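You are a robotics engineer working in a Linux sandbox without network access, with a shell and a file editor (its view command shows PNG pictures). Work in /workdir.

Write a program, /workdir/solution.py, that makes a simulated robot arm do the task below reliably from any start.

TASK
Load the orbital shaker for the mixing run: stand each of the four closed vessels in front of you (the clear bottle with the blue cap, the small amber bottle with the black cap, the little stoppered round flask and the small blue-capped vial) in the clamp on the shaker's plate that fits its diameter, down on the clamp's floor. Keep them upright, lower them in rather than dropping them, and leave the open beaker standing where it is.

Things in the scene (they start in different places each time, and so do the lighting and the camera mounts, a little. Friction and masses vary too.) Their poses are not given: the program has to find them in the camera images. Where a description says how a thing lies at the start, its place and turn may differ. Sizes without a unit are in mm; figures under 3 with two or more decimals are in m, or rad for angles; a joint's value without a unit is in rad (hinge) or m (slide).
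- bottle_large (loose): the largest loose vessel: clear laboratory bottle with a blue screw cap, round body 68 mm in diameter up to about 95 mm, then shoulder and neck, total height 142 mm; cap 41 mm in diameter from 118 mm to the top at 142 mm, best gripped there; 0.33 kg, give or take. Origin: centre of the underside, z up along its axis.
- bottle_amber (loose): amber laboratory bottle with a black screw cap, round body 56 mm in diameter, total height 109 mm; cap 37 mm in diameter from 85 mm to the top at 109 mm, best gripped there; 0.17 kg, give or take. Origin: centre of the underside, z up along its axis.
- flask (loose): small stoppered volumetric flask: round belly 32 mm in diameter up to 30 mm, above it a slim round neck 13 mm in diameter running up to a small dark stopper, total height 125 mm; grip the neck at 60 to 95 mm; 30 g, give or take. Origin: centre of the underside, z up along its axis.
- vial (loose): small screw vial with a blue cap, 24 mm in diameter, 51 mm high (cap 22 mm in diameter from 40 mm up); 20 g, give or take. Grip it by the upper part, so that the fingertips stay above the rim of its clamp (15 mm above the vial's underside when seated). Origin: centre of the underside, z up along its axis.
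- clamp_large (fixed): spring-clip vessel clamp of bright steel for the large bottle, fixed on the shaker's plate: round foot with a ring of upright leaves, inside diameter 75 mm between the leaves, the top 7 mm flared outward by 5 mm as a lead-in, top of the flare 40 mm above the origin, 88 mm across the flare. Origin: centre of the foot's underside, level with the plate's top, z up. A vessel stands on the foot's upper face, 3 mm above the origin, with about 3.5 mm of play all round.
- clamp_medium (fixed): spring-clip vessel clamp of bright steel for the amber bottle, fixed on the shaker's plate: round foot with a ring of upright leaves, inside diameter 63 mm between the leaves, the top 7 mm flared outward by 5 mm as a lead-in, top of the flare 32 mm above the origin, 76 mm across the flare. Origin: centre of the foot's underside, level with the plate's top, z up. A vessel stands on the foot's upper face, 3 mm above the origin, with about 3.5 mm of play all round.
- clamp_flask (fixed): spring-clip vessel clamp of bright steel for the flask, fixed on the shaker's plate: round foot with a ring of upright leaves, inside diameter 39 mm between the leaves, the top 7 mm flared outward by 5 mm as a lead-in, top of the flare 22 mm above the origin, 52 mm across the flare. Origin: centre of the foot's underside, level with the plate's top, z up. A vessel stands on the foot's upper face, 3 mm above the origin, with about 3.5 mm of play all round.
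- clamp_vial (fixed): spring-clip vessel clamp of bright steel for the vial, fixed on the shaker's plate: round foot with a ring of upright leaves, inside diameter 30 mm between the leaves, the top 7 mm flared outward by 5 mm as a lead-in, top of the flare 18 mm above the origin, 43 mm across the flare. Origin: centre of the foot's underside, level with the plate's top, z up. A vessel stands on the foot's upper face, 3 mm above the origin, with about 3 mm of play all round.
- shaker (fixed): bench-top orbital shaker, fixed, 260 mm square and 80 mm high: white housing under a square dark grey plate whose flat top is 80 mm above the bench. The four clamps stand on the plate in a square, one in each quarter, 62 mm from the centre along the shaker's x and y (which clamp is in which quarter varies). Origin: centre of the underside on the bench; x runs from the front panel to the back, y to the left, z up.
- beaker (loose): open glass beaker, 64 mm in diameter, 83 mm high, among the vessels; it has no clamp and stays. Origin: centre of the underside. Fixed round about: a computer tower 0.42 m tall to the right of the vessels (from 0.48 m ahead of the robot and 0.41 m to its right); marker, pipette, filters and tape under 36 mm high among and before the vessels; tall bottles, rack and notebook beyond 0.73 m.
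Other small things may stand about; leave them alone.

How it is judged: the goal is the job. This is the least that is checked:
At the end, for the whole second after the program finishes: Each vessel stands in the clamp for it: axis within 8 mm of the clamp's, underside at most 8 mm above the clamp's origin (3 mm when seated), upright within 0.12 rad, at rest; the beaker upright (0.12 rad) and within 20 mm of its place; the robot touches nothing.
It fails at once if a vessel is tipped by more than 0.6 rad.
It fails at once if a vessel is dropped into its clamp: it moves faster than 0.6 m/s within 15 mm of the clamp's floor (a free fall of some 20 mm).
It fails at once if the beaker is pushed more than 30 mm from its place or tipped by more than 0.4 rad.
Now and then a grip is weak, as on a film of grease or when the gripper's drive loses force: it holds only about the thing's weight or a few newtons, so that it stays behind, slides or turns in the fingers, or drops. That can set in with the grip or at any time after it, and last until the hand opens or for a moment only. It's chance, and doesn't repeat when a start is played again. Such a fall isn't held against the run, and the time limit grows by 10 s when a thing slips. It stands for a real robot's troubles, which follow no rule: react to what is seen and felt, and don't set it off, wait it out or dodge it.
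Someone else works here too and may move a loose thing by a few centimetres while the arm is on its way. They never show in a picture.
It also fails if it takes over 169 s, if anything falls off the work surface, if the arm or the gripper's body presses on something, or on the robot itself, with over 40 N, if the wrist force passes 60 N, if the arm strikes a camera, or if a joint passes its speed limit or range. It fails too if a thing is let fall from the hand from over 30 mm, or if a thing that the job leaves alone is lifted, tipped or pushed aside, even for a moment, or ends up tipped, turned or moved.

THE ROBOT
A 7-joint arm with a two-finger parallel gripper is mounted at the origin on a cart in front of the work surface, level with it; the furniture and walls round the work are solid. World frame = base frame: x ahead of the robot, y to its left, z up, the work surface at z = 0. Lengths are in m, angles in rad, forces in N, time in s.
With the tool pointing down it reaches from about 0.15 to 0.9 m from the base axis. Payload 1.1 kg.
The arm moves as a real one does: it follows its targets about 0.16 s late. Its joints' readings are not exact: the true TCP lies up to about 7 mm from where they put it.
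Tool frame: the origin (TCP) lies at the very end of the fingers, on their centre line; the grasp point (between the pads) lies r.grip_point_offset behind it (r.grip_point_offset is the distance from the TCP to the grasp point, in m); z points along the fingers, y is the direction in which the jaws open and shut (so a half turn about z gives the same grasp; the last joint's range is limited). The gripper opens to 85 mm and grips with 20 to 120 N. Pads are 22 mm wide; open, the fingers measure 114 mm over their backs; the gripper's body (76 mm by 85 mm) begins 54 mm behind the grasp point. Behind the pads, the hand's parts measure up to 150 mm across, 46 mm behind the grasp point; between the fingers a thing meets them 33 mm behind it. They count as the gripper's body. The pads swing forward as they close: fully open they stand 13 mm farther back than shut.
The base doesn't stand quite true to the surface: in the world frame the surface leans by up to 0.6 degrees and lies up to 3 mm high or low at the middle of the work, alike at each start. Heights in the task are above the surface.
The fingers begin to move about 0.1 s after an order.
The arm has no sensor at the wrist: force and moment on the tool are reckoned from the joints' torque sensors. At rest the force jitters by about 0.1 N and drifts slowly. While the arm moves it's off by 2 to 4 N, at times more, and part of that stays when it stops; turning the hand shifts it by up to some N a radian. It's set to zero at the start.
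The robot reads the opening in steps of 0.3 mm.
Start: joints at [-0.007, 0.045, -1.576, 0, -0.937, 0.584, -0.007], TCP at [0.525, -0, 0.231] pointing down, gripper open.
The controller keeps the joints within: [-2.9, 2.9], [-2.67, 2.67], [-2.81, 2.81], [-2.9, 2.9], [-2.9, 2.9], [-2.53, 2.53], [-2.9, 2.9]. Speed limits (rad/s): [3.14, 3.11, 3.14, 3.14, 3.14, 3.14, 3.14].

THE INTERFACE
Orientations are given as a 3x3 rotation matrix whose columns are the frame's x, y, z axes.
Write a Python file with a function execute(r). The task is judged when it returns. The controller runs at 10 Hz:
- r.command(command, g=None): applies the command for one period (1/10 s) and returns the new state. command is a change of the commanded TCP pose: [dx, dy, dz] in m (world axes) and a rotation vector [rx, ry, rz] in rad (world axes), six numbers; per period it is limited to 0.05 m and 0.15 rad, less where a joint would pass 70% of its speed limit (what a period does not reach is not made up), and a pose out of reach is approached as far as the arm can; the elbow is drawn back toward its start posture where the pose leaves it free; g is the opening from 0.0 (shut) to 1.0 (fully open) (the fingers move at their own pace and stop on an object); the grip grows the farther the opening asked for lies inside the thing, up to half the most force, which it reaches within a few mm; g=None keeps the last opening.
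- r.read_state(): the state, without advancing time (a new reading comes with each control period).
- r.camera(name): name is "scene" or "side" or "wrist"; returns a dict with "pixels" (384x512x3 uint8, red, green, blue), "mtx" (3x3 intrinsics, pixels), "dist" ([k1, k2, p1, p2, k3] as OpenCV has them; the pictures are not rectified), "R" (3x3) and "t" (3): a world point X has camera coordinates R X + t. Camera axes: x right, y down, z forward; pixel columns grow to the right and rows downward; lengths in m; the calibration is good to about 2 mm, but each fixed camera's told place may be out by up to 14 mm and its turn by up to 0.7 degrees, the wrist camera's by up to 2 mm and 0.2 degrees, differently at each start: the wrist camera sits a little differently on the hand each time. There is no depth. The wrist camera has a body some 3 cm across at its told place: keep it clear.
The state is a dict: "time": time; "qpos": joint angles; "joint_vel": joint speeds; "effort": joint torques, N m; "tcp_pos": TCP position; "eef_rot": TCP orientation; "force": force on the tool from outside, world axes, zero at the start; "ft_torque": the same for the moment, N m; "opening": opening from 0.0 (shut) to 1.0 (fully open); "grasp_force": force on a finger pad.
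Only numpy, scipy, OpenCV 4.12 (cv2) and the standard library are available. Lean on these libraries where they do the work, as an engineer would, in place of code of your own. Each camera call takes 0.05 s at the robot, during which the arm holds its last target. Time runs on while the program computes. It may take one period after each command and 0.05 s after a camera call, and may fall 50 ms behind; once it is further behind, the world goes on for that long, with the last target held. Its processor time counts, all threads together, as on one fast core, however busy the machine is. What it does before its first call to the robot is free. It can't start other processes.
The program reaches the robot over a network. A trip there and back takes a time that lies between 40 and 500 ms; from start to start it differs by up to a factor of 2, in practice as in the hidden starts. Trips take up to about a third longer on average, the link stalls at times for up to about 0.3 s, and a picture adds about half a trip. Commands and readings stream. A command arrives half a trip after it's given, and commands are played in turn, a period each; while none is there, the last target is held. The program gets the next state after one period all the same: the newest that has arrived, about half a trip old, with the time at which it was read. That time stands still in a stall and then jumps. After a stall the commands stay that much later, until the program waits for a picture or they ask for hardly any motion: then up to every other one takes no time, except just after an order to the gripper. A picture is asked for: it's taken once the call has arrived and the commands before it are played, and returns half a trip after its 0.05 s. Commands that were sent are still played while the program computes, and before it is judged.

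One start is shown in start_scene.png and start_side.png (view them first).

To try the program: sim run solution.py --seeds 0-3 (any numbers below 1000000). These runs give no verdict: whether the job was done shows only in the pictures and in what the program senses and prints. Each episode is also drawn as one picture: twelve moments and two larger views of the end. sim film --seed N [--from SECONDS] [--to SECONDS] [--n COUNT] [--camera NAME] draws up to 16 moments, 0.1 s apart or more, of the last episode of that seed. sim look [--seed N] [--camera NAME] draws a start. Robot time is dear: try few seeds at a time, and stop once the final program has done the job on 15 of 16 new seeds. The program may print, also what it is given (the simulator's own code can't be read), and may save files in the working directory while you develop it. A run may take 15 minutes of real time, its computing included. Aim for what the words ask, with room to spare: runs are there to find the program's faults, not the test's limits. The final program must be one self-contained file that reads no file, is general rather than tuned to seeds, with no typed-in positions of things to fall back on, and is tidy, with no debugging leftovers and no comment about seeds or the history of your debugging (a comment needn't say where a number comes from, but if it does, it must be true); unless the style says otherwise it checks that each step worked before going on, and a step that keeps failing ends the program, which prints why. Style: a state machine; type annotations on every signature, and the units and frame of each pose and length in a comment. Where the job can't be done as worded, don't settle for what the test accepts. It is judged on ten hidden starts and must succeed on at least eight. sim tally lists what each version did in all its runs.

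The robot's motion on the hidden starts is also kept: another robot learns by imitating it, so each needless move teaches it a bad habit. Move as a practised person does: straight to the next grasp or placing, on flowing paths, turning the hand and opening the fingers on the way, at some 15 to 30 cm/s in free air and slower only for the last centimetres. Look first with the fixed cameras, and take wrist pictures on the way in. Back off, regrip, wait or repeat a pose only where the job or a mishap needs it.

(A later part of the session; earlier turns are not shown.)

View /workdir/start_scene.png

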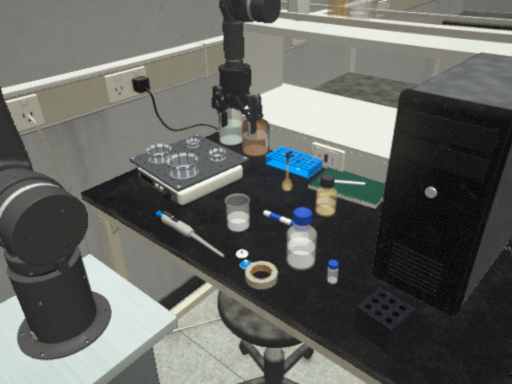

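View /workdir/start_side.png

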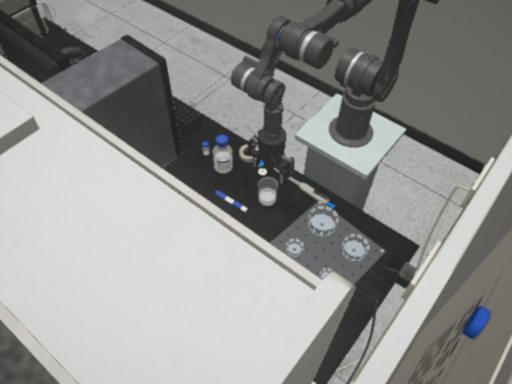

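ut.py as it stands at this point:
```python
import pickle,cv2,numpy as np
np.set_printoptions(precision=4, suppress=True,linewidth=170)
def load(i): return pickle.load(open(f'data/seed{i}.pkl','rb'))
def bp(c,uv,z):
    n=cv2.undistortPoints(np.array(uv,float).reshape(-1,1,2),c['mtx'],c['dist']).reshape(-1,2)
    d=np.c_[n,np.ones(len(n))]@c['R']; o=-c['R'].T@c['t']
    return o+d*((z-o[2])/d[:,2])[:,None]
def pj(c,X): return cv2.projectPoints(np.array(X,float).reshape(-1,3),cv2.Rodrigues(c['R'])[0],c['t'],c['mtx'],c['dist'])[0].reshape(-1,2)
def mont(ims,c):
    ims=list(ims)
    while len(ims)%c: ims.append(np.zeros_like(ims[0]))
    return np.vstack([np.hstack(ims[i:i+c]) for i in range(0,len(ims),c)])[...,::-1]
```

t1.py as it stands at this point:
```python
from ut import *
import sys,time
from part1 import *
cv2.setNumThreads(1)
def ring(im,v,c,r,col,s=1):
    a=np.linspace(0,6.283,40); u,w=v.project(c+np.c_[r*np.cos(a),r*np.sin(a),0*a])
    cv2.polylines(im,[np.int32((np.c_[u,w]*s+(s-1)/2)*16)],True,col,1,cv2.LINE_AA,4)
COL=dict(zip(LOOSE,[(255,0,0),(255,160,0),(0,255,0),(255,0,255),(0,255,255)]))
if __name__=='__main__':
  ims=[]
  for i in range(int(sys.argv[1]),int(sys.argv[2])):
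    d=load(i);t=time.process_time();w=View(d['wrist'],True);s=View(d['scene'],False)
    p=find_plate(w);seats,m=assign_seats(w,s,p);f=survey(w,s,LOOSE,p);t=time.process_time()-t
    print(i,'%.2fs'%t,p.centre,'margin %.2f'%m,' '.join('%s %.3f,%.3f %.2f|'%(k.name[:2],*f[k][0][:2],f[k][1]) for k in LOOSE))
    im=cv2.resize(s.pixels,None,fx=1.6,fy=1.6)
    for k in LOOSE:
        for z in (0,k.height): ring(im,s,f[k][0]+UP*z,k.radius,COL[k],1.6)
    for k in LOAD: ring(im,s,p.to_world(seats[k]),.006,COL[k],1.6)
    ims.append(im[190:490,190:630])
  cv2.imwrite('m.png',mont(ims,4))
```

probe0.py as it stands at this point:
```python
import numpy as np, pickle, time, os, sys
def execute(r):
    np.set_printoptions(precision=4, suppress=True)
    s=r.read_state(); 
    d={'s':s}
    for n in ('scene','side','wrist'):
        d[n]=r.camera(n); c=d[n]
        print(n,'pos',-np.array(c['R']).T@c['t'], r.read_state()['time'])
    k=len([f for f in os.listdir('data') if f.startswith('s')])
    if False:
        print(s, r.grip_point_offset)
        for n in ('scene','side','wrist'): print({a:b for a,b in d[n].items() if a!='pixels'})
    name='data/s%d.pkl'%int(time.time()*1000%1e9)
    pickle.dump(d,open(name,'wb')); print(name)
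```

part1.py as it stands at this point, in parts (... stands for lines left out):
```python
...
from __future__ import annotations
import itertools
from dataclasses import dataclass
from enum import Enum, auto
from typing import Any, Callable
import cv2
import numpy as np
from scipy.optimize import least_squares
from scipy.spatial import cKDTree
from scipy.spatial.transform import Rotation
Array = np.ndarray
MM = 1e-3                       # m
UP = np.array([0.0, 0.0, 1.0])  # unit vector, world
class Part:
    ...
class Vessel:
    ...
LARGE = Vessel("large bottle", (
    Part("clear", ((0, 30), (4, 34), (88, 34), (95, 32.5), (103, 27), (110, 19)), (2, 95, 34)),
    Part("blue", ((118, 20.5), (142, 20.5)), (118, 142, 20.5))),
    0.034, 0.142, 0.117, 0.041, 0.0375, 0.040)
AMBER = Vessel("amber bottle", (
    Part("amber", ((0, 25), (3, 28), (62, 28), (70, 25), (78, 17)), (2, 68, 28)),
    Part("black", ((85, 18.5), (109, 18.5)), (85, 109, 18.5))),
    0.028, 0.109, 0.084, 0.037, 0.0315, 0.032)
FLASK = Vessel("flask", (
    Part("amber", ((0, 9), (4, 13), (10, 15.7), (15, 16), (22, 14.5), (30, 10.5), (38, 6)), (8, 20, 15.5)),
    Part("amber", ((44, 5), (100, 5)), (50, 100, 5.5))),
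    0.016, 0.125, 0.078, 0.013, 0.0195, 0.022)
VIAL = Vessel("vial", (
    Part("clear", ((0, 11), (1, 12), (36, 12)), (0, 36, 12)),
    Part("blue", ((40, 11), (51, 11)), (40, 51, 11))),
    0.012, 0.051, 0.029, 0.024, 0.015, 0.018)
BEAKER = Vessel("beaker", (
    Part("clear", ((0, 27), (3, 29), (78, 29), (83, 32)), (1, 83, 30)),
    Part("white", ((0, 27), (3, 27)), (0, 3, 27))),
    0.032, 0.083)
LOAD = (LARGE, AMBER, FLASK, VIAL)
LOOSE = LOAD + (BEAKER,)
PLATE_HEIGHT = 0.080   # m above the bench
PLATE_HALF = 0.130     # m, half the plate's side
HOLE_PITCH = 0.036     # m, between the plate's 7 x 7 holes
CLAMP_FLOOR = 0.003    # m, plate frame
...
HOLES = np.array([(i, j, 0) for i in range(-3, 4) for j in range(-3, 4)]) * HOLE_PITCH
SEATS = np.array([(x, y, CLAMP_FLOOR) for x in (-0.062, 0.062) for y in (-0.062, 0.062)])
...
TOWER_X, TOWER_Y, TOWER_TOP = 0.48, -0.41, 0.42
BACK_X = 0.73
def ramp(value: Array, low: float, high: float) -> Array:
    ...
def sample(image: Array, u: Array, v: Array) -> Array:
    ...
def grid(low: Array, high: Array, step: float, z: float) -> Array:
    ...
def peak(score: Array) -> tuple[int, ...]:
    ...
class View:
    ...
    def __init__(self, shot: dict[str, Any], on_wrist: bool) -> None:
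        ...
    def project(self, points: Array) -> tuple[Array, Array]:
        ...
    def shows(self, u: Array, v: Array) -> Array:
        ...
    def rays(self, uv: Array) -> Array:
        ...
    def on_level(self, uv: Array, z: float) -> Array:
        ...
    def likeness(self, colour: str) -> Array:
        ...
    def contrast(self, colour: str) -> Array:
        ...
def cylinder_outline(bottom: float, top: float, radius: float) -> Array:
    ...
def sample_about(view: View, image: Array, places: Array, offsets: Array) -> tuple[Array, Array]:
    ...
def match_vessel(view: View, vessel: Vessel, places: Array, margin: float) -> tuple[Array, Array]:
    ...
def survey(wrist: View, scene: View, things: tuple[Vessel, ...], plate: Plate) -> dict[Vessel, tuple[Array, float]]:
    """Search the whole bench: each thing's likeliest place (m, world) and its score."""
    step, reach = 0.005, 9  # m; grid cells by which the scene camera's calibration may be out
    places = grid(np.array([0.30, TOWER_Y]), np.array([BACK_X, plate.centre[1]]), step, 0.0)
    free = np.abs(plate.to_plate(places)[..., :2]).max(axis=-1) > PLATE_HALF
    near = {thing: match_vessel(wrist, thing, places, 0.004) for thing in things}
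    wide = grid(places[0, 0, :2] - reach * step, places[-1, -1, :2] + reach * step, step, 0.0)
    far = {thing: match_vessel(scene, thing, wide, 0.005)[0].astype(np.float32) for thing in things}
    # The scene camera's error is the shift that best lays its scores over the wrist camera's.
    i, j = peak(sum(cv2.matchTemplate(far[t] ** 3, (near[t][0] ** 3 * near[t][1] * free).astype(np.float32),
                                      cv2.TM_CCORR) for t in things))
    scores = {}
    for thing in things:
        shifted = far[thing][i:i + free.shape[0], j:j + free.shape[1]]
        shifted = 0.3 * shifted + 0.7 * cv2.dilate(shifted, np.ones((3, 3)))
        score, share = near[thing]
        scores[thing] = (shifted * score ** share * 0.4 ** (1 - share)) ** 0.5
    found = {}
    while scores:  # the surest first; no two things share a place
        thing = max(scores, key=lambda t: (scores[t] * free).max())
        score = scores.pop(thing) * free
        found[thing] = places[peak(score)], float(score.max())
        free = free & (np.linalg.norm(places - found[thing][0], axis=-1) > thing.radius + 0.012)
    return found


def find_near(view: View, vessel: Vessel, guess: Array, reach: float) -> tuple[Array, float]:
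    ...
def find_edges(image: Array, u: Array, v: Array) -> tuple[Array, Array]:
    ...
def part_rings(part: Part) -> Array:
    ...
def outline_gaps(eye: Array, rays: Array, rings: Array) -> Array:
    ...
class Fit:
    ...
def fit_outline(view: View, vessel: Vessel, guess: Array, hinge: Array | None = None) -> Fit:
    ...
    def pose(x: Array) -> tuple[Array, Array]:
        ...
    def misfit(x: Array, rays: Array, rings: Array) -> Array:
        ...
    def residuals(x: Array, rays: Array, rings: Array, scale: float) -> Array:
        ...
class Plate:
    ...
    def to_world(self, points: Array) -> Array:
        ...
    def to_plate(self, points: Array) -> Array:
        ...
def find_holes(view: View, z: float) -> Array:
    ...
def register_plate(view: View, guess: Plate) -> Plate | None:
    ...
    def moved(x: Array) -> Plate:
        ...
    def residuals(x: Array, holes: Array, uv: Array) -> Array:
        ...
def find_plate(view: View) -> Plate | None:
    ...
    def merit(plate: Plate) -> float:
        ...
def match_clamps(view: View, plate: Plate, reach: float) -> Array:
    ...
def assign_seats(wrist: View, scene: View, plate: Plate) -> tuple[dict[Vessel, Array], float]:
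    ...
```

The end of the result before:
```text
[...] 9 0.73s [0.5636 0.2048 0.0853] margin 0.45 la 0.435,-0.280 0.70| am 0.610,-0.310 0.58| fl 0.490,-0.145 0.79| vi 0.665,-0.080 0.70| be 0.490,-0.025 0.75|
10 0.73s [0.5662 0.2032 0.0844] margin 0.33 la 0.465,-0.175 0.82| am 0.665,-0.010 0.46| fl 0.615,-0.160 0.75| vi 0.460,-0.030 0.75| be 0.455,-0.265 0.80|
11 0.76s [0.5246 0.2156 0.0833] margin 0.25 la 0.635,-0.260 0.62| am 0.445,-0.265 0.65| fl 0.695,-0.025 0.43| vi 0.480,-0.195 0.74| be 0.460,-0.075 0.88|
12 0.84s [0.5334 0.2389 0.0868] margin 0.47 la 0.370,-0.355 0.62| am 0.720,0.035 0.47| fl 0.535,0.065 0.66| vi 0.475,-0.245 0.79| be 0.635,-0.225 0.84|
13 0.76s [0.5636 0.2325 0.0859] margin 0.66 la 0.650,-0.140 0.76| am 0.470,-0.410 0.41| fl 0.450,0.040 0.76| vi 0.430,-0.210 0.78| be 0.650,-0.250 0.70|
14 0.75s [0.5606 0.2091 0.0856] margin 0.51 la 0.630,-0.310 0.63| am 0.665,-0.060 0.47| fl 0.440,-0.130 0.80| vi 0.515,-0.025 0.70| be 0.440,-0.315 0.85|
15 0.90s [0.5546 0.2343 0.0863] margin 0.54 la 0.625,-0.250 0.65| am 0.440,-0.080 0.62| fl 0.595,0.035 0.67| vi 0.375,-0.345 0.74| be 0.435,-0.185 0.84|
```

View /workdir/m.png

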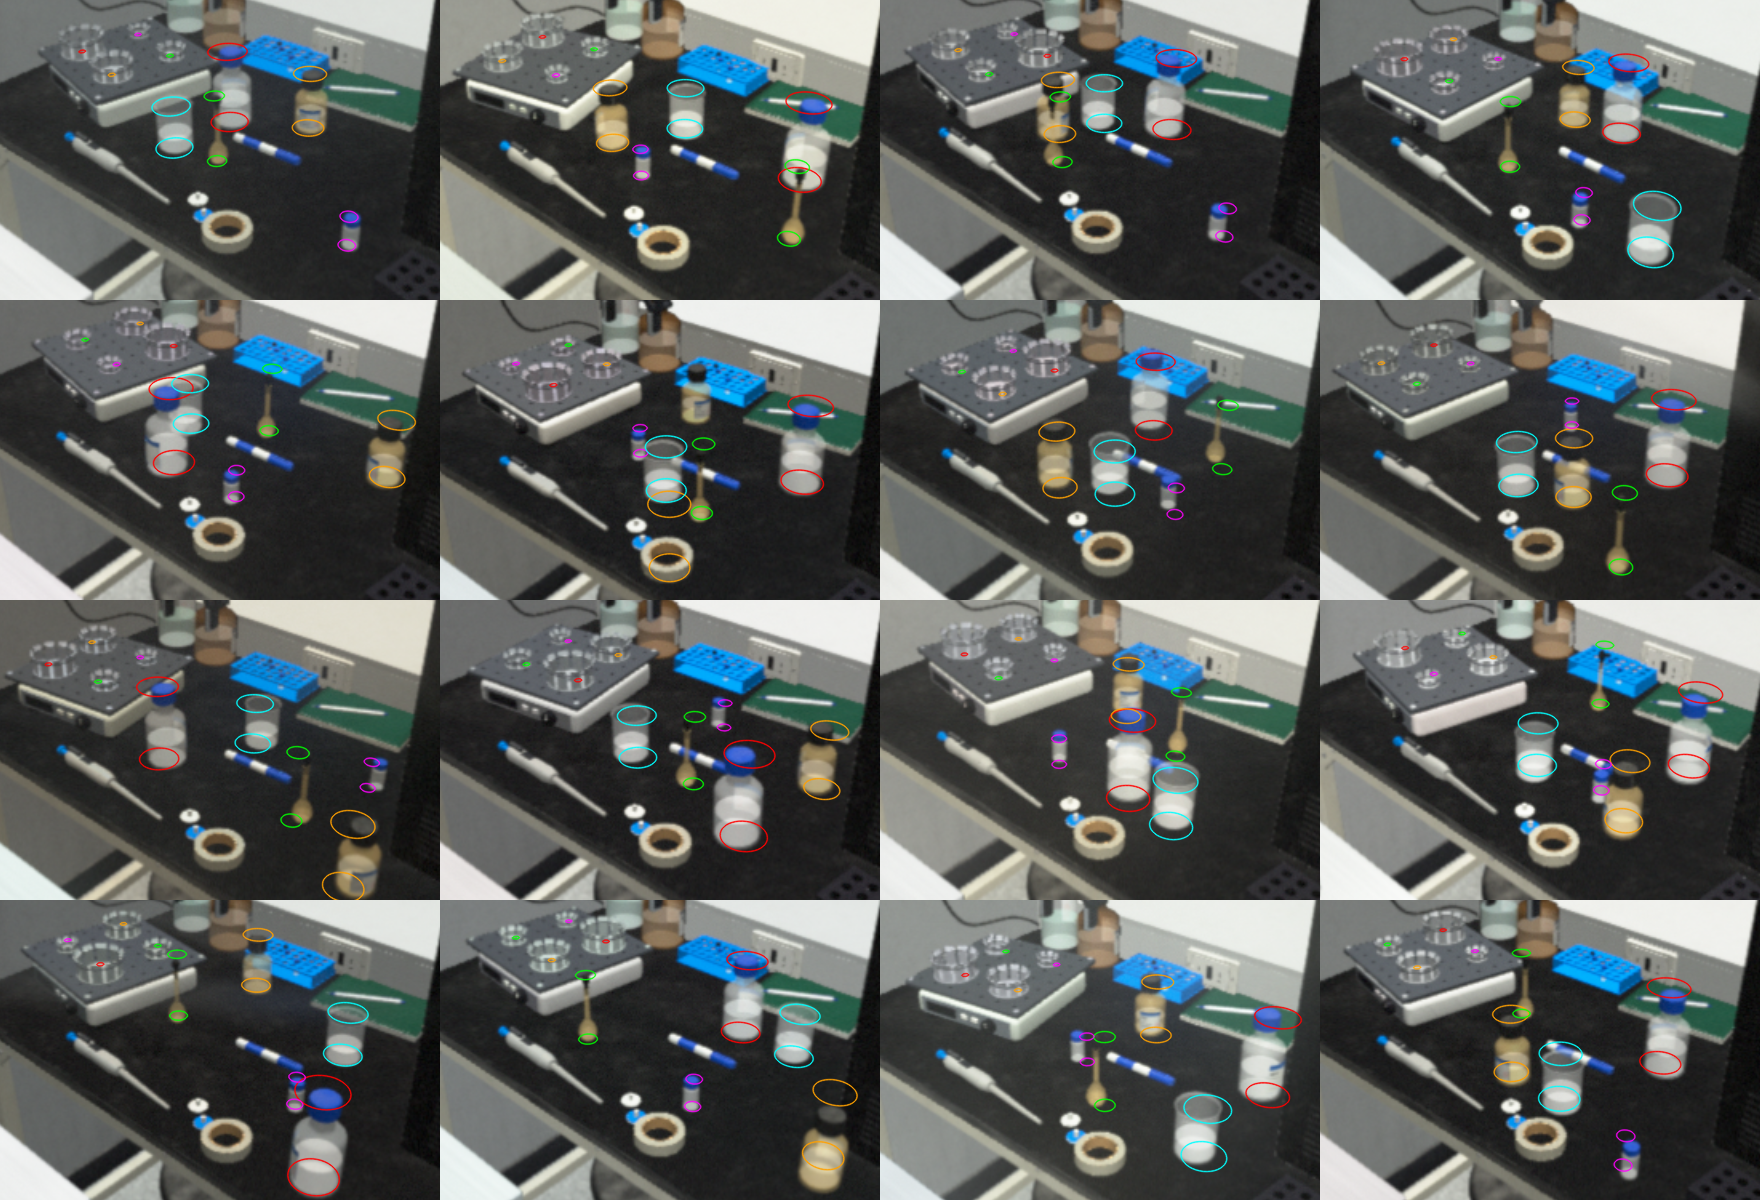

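```bash
cd /workdir; sed -i 's/int(time.time()\*1000%1e9)/int.from_bytes(os.urandom(4))/' probe0.py; sim run probe0.py --seeds 16-47 > o.txt; python3 - <<'E'
import re,os
for l in open('o.txt'):
    m=re.match(r'seed (\d+)',l)
    if m: s=m[1]
    m=re.search(r'data/s\d+.pkl',l)
    if m: os.rename(m[0],f'data/seed{s}.pkl')
from ut import *
from part1 import *
ims=[]
for i in (5,10,12):
    d=load(i)
    for n in ('wrist','scene'):
        v=View(d[n],n=='wrist'); ims+=[v.pixels,np.uint8(255*np.dstack([v.likeness(c) for c in ('amber','clear','blue')]))]
cv2.imwrite('m2.png',mont(ims,4))
E
sed -i 's/np.array(\[0.30, TOWER_Y\]), np.array(\[BACK_X,/np.array([0.30, TOWER_Y - 0.07]), np.array([BACK_X + 0.02,/' part1.py; python3 t1.py 16 48
```

View /workdir/m2.png

View /workdir/m.png

```text
16 1.00s [0.5471 0.2131 0.0856] margin 0.48 la 0.720,-0.010 0.52| am 0.390,-0.355 0.59| fl 0.440,-0.140 0.75| vi 0.665,-0.215 0.78| be 0.485,-0.280 0.67|
17 0.95s [0.5636 0.1994 0.0858] margin 0.37 la 0.480,-0.040 0.84| am 0.665,-0.165 0.63| fl 0.655,-0.040 0.60| vi 0.385,-0.390 0.61| be 0.465,-0.195 0.87|
18 0.92s [0.5391 0.2271 0.086 ] margin 0.64 la 0.395,-0.355 0.65| am 0.680,-0.020 0.50| fl 0.490,-0.150 0.72| vi 0.665,-0.195 0.76| be 0.450,-0.070 0.83|
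19 0.96s [0.5415 0.2388 0.0849] margin 0.39 la 0.630,-0.155 0.72| am 0.470,0.010 0.60| fl 0.495,-0.240 0.74| vi 0.725,-0.075 0.42| be 0.460,-0.315 0.79|
20 0.97s [0.5335 0.2146 0.0859] margin 0.52 la 0.640,-0.300 0.63| am 0.420,-0.350 0.58| fl 0.625,-0.085 0.74| vi 0.435,-0.050 0.77| be 0.480,-0.175 0.88|
21 0.93s [0.5596 0.2214 0.085 ] margin 0.36 la 0.440,-0.070 0.71| am 0.460,-0.355 0.59| fl 0.610,-0.190 0.76| vi 0.510,-0.020 0.28| be 0.685,-0.040 0.66|
22 0.96s [0.5372 0.2012 0.0839] margin 0.51 la 0.465,-0.045 0.75| am 0.640,-0.250 0.64| fl 0.435,-0.245 0.78| vi 0.655,-0.025 0.63| be 0.450,-0.325 0.80|
23 0.88s [0.5541 0.2231 0.0861] margin 0.64 la 0.620,-0.090 0.76| am 0.470,-0.155 0.62| fl 0.440,-0.415 0.58| vi 0.430,-0.090 0.68| be 0.595,0.005 0.72|
24 0.86s [0.5378 0.2135 0.0843] margin 0.22 la 0.700,0.000 0.55| am 0.460,-0.190 0.59| fl 0.430,-0.015 0.72| vi 0.370,-0.380 0.63| be 0.625,-0.195 0.88|
25 0.95s [0.5269 0.1931 0.0852] margin 0.45 la 0.450,-0.075 0.65| am 0.365,-0.350 0.56| fl 0.640,-0.265 0.74| vi 0.415,-0.275 0.78| be 0.655,-0.080 0.74|
26 0.84s [0.5431 0.2037 0.0855] margin 0.41 la 0.460,-0.080 0.63| am 0.625,-0.140 0.59| fl 0.495,0.025 0.66| vi 0.480,-0.200 0.74| be 0.625,-0.240 0.85|
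27 0.85s [0.5547 0.2056 0.0836] margin 0.73 la 0.445,-0.205 0.78| am 0.445,-0.110 0.61| fl 0.610,-0.315 0.72| vi 0.685,-0.085 0.74| be 0.455,-0.005 0.85|
28 0.99s [0.5638 0.2364 0.0838] margin 0.36 la 0.695,-0.040 0.35| am 0.405,-0.340 0.54| fl 0.475,-0.055 0.77| vi 0.470,0.030 0.74| be 0.680,-0.195 0.67|
29 1.03s [0.5207 0.217  0.0857] margin 0.46 la 0.455,-0.245 0.80| am 0.650,-0.310 0.59| fl 0.450,-0.350 0.72| vi 0.675,0.055 0.73| be 0.455,-0.010 0.83|
30 0.88s [0.5309 0.2133 0.0843] margin 0.44 la 0.410,-0.315 0.63| am 0.675,-0.180 0.60| fl 0.600,-0.150 0.76| vi 0.475,-0.040 0.72| be 0.465,-0.140 0.88|
31 0.98s [0.5663 0.1928 0.0845] margin 0.40 la 0.455,-0.010 0.84| am 0.440,-0.315 0.65| fl 0.680,-0.255 0.70| vi 0.450,-0.090 0.79| be 0.655,-0.025 0.68|
32 0.91s [0.5288 0.2205 0.0859] margin 0.23 la 0.445,-0.325 0.65| am 0.640,-0.045 0.53| fl 0.480,-0.210 0.74| vi 0.695,-0.105 0.67| be 0.465,-0.065 0.89|
33 0.97s [0.5446 0.2199 0.0847] margin 0.43 la 0.465,-0.115 0.77| am 0.660,-0.170 0.60| fl 0.440,-0.265 0.78| vi 0.505,-0.190 0.73| be 0.690,-0.270 0.69|
34 0.97s [0.5186 0.2359 0.0842] margin 0.49 la 0.470,-0.230 0.85| am 0.655,-0.120 0.50| fl 0.445,-0.040 0.76| vi 0.360,-0.340 0.65| be 0.630,-0.220 0.86|
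35 0.94s [0.535  0.2143 0.0839] margin 0.35 la 0.495,-0.230 0.73| am 0.445,-0.085 0.61| fl 0.660,-0.175 0.79| vi 0.655,-0.115 0.36| be 0.410,-0.315 0.67|
36 0.88s [0.5295 0.2107 0.0839] margin 0.61 la 0.355,-0.405 0.61| am 0.640,-0.130 0.63| fl 0.650,-0.265 0.73| vi 0.475,0.045 0.72| be 0.465,-0.145 0.90|
37 1.06s [0.555  0.2248 0.0832] margin 0.37 la 0.660,-0.290 0.59| am 0.390,-0.370 0.57| fl 0.480,-0.225 0.75| vi 0.455,-0.015 0.75| be 0.610,-0.025 0.74|
38 1.02s [0.5434 0.2034 0.0854] margin 0.12 la 0.435,-0.345 0.64| am 0.630,-0.290 0.58| fl 0.600,-0.070 0.68| vi 0.425,-0.060 0.77| be 0.430,-0.190 0.84|
39 0.94s [0.5453 0.2176 0.085 ] margin 0.42 la 0.480,0.005 0.82| am 0.435,-0.400 0.55| fl 0.645,-0.100 0.71| vi 0.635,0.045 0.69| be 0.475,-0.165 0.89|
40 1.05s [0.5555 0.2277 0.0836] margin 0.33 la 0.660,-0.120 0.70| am 0.445,-0.085 0.61| fl 0.475,-0.200 0.79| vi 0.385,-0.340 0.76| be 0.615,-0.205 0.85|
41 0.97s [0.5683 0.2295 0.0859] margin 0.56 la 0.530,-0.265 0.68| am 0.715,0.045 0.50| fl 0.425,-0.240 0.84| vi 0.675,-0.225 0.71| be 0.475,-0.030 0.89|
42 0.91s [0.5583 0.2141 0.0849] margin 0.53 la 0.425,-0.285 0.68| am 0.430,-0.390 0.55| fl 0.525,0.025 0.70| vi 0.600,0.040 0.68| be 0.620,-0.240 0.88|
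43 0.85s [0.5542 0.1933 0.0851] margin 0.43 la 0.400,-0.385 0.62| am 0.625,-0.205 0.63| fl 0.440,0.000 0.75| vi 0.670,-0.125 0.75| be 0.445,-0.155 0.87|
44 1.02s [0.5251 0.2056 0.0856] margin 0.51 la 0.460,-0.130 0.80| am 0.680,-0.140 0.60| fl 0.540,-0.245 0.79| vi 0.480,-0.350 0.64| be 0.620,-0.055 0.68|
45 0.95s [0.5473 0.2178 0.0835] margin 0.01 la 0.440,-0.055 0.75| am 0.645,-0.005 0.59| fl 0.380,-0.345 0.78| vi 0.395,-0.275 0.79| be 0.635,-0.220 0.86|
46 0.86s [0.5664 0.1956 0.0855] margin 0.47 la 0.660,-0.180 0.68| am 0.435,-0.255 0.64| fl 0.450,-0.380 0.58| vi 0.685,0.030 0.67| be 0.435,-0.015 0.81|
47 0.97s [0.5575 0.229  0.0828] margin 0.67 la 0.485,-0.195 0.83| am 0.450,0.050 0.58| fl 0.350,-0.405 0.59| vi 0.705,-0.045 0.64| be 0.650,-0.175 0.85|
```

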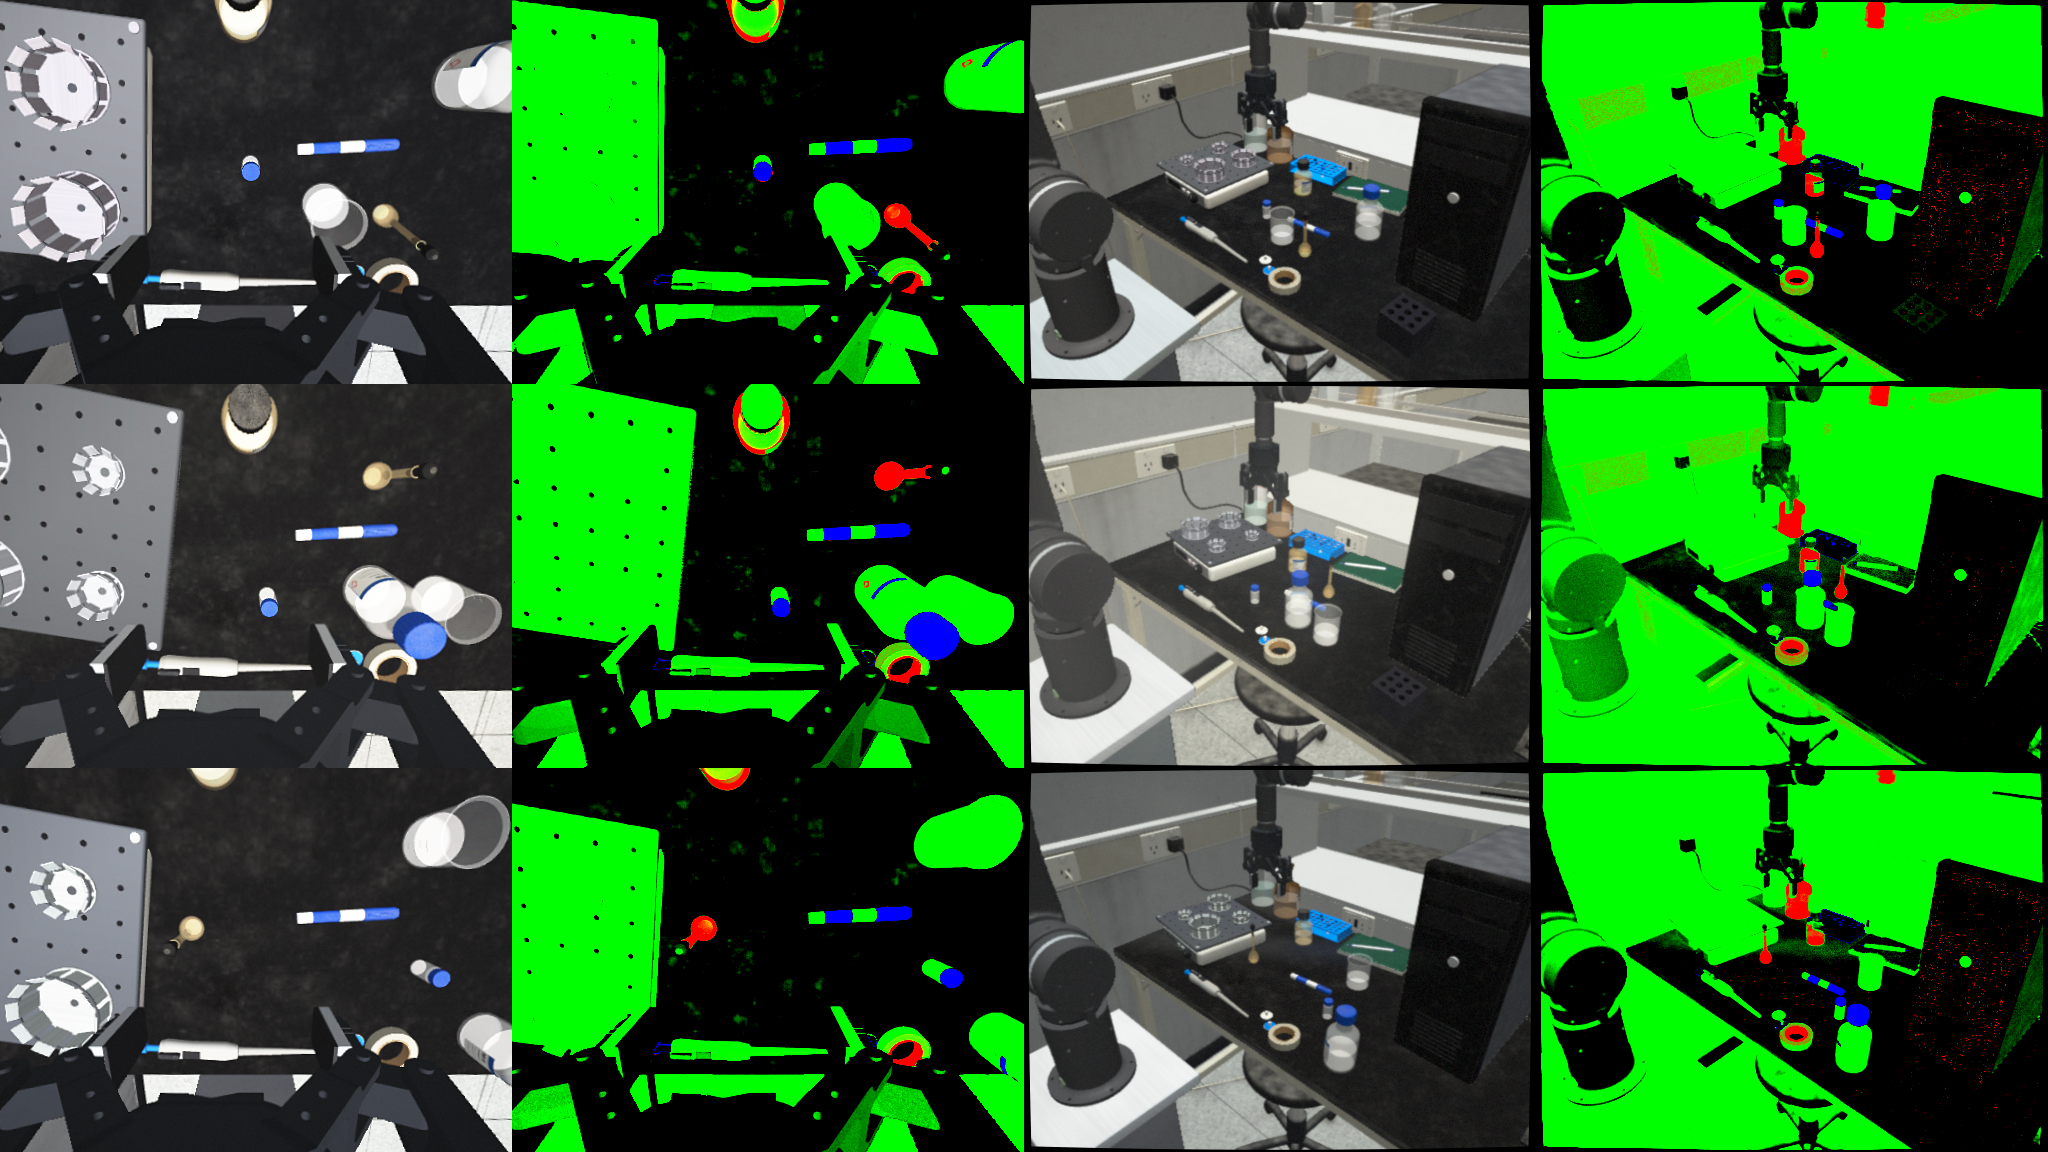

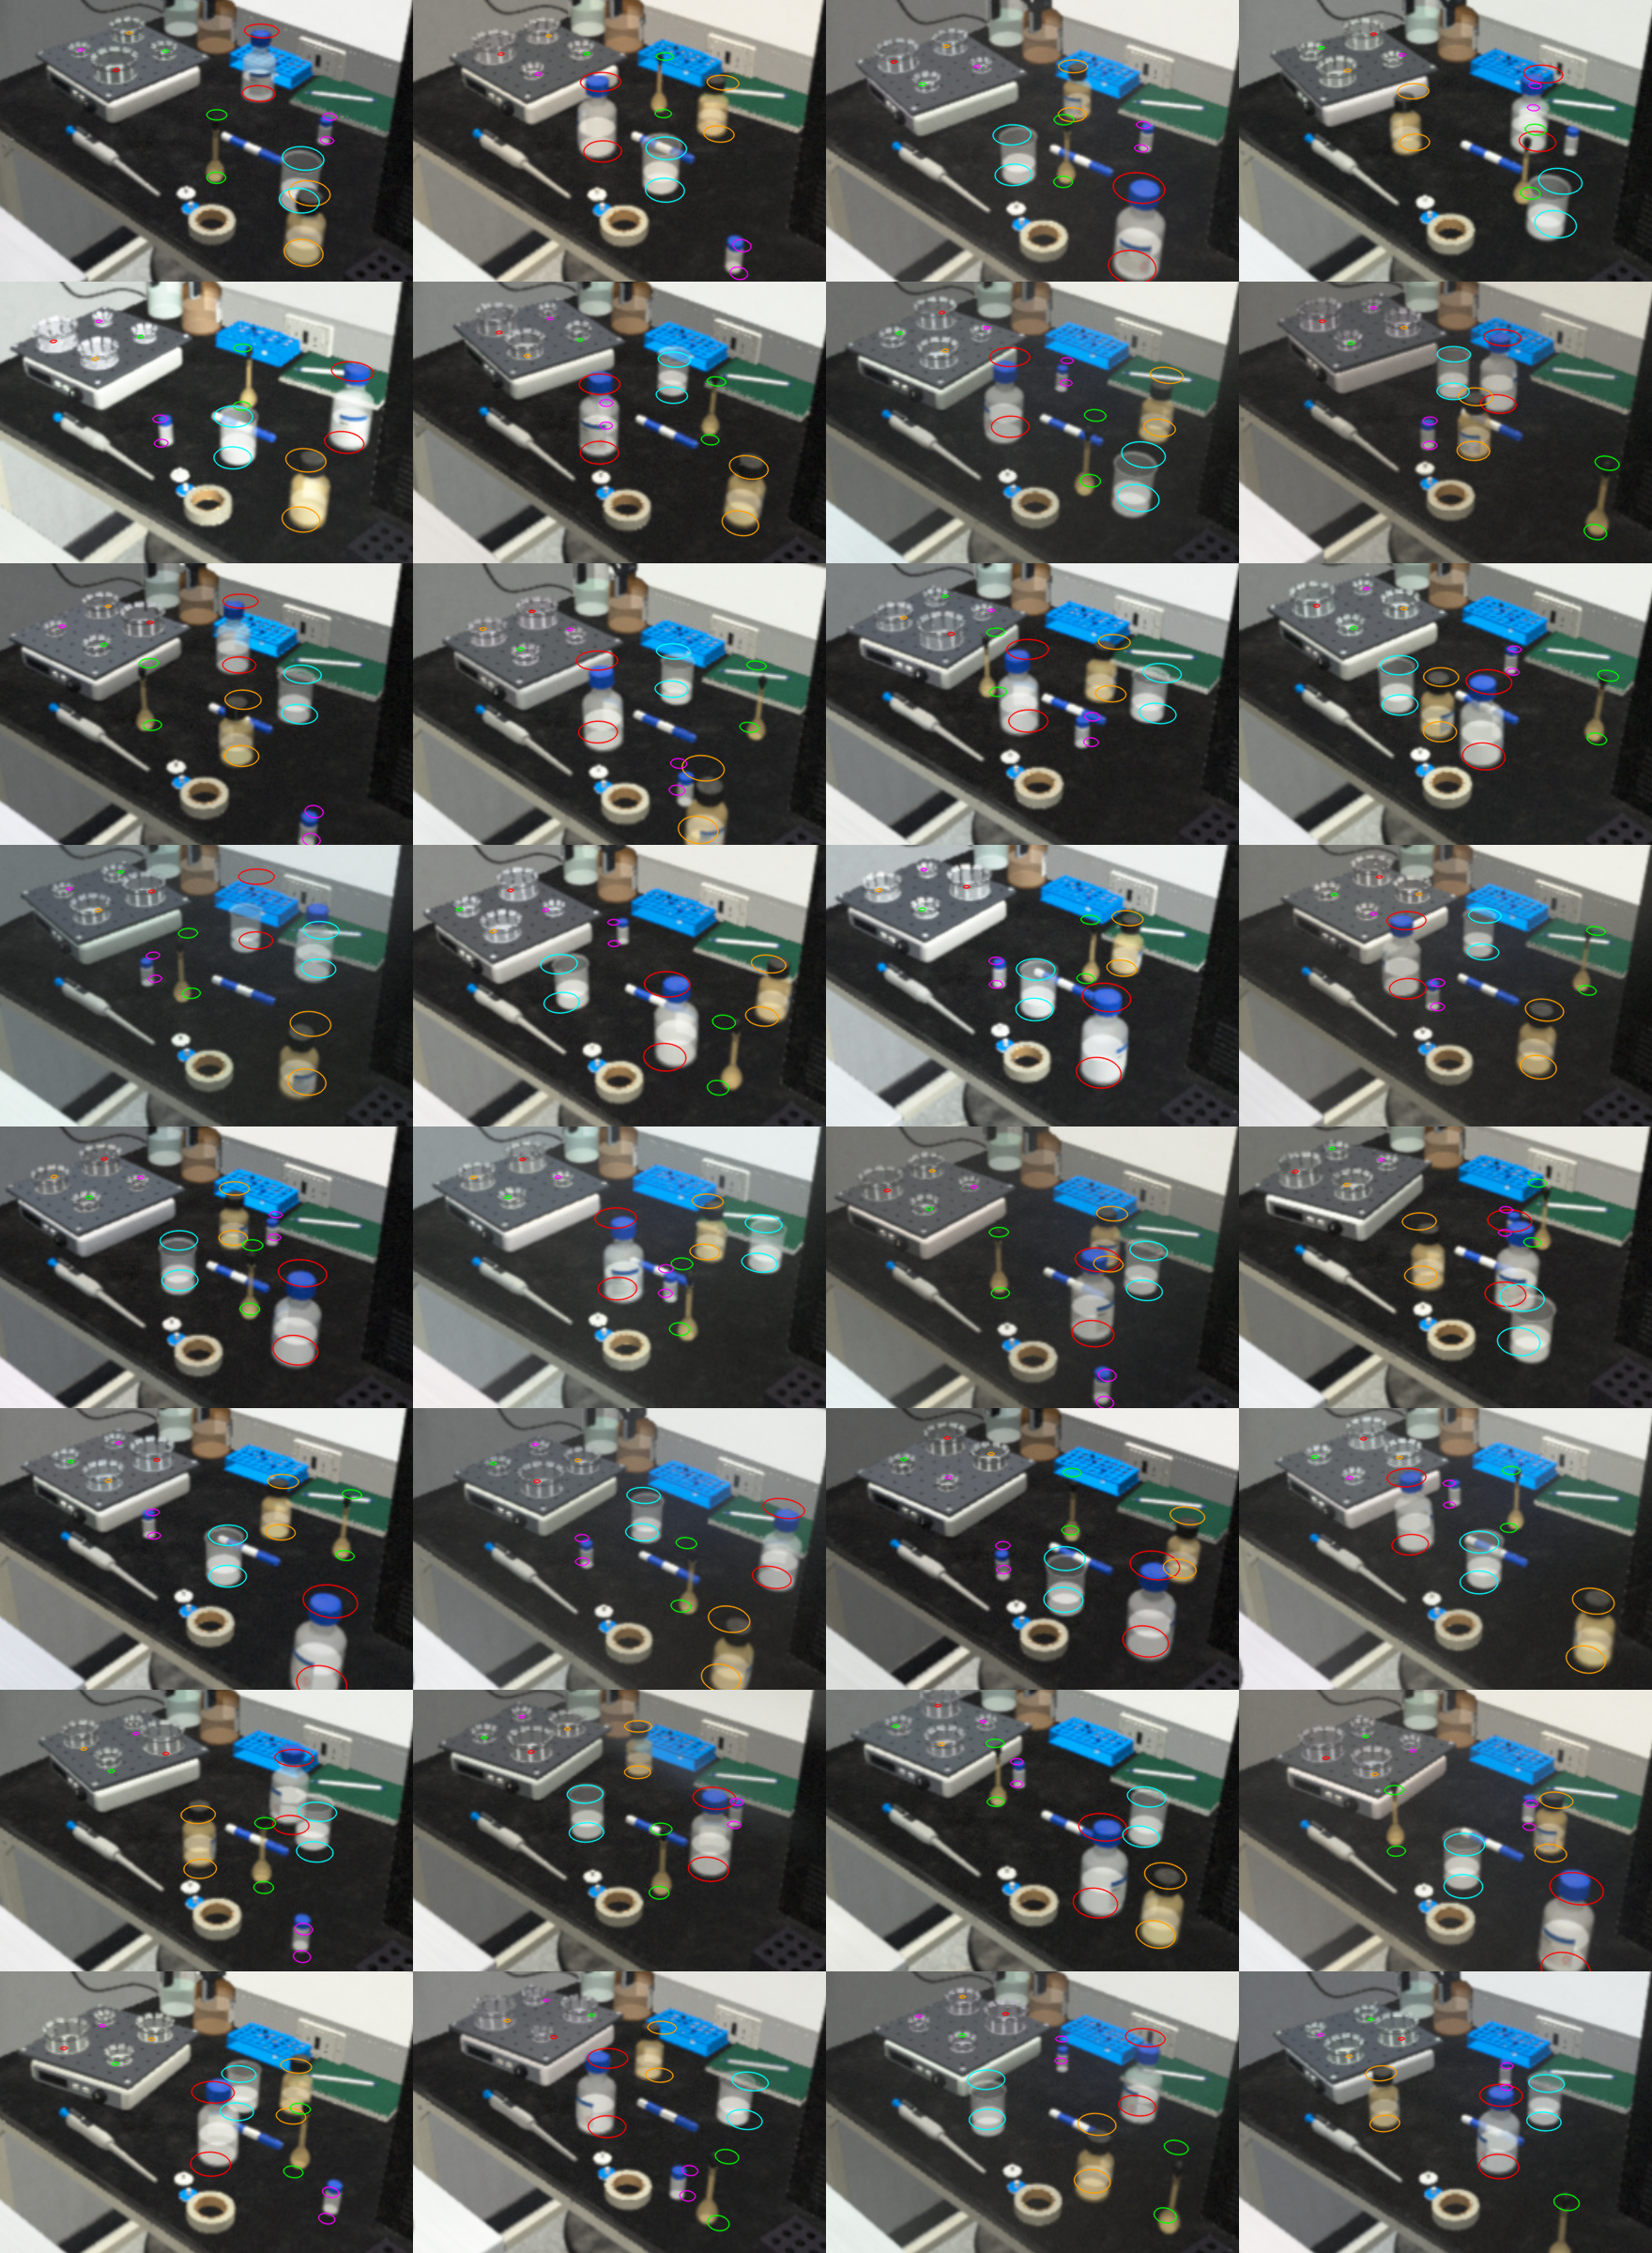

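```bash
cd /workdir; python3 - <<'E'
from ut import *
from part1 import *
ims=[]
for i in (19,28,38,45):
    d=load(i); w=View(d['wrist'],True);p=find_plate(w)
    for n in ('wrist','scene','side'):
        v=View(d[n],n=='wrist'); ims+=[v.pixels]
        if i>30: print(i,n,'\n',match_clamps(v,p,0 if n=='wrist' else .045).round(2))
cv2.imwrite('m2.png',mont(ims,3))
E
```

View /workdir/m2.png

```text
38 wrist 
 [[ 0.16  0.04  0.   -0.  ]
 [ 0.18 -0.    0.   -0.  ]
 [ 0.01 -0.    0.    0.  ]
 [ 0.   -0.    0.    0.  ]]
38 scene 
 [[ 0.06  0.08  0.08  0.18]
 [ 0.1   0.05  0.33 -0.03]
 [ 0.14  0.31 -0.1   0.03]
 [ 0.3   0.08  0.06  0.14]]
38 side 
 [[-0.02  0.03  0.09  0.36]
 [ 0.02  0.07  0.42  0.44]
 [ 0.33  0.53  0.4   0.37]
 [ 0.56  0.67  0.3   0.13]]
45 wrist 
 [[ 0.04  0.   -0.   -0.  ]
 [-0.    0.    0.    0.  ]
 [ 0.03  0.    0.    0.  ]
 [ 0.    0.    0.    0.  ]]
45 scene 
 [[ 0.04  0.11  0.06 -0.04]
 [ 0.05  0.22  0.11 -0.11]
 [ 0.14  0.5   0.39  0.18]
 [ 0.17  0.11  0.43  0.32]]
45 side 
 [[0.06 0.86 0.21 0.09]
 [0.14 0.38 0.43 0.16]
 [0.67 0.02 0.02 0.4 ]
 [0.91 0.   0.   0.14]]
```

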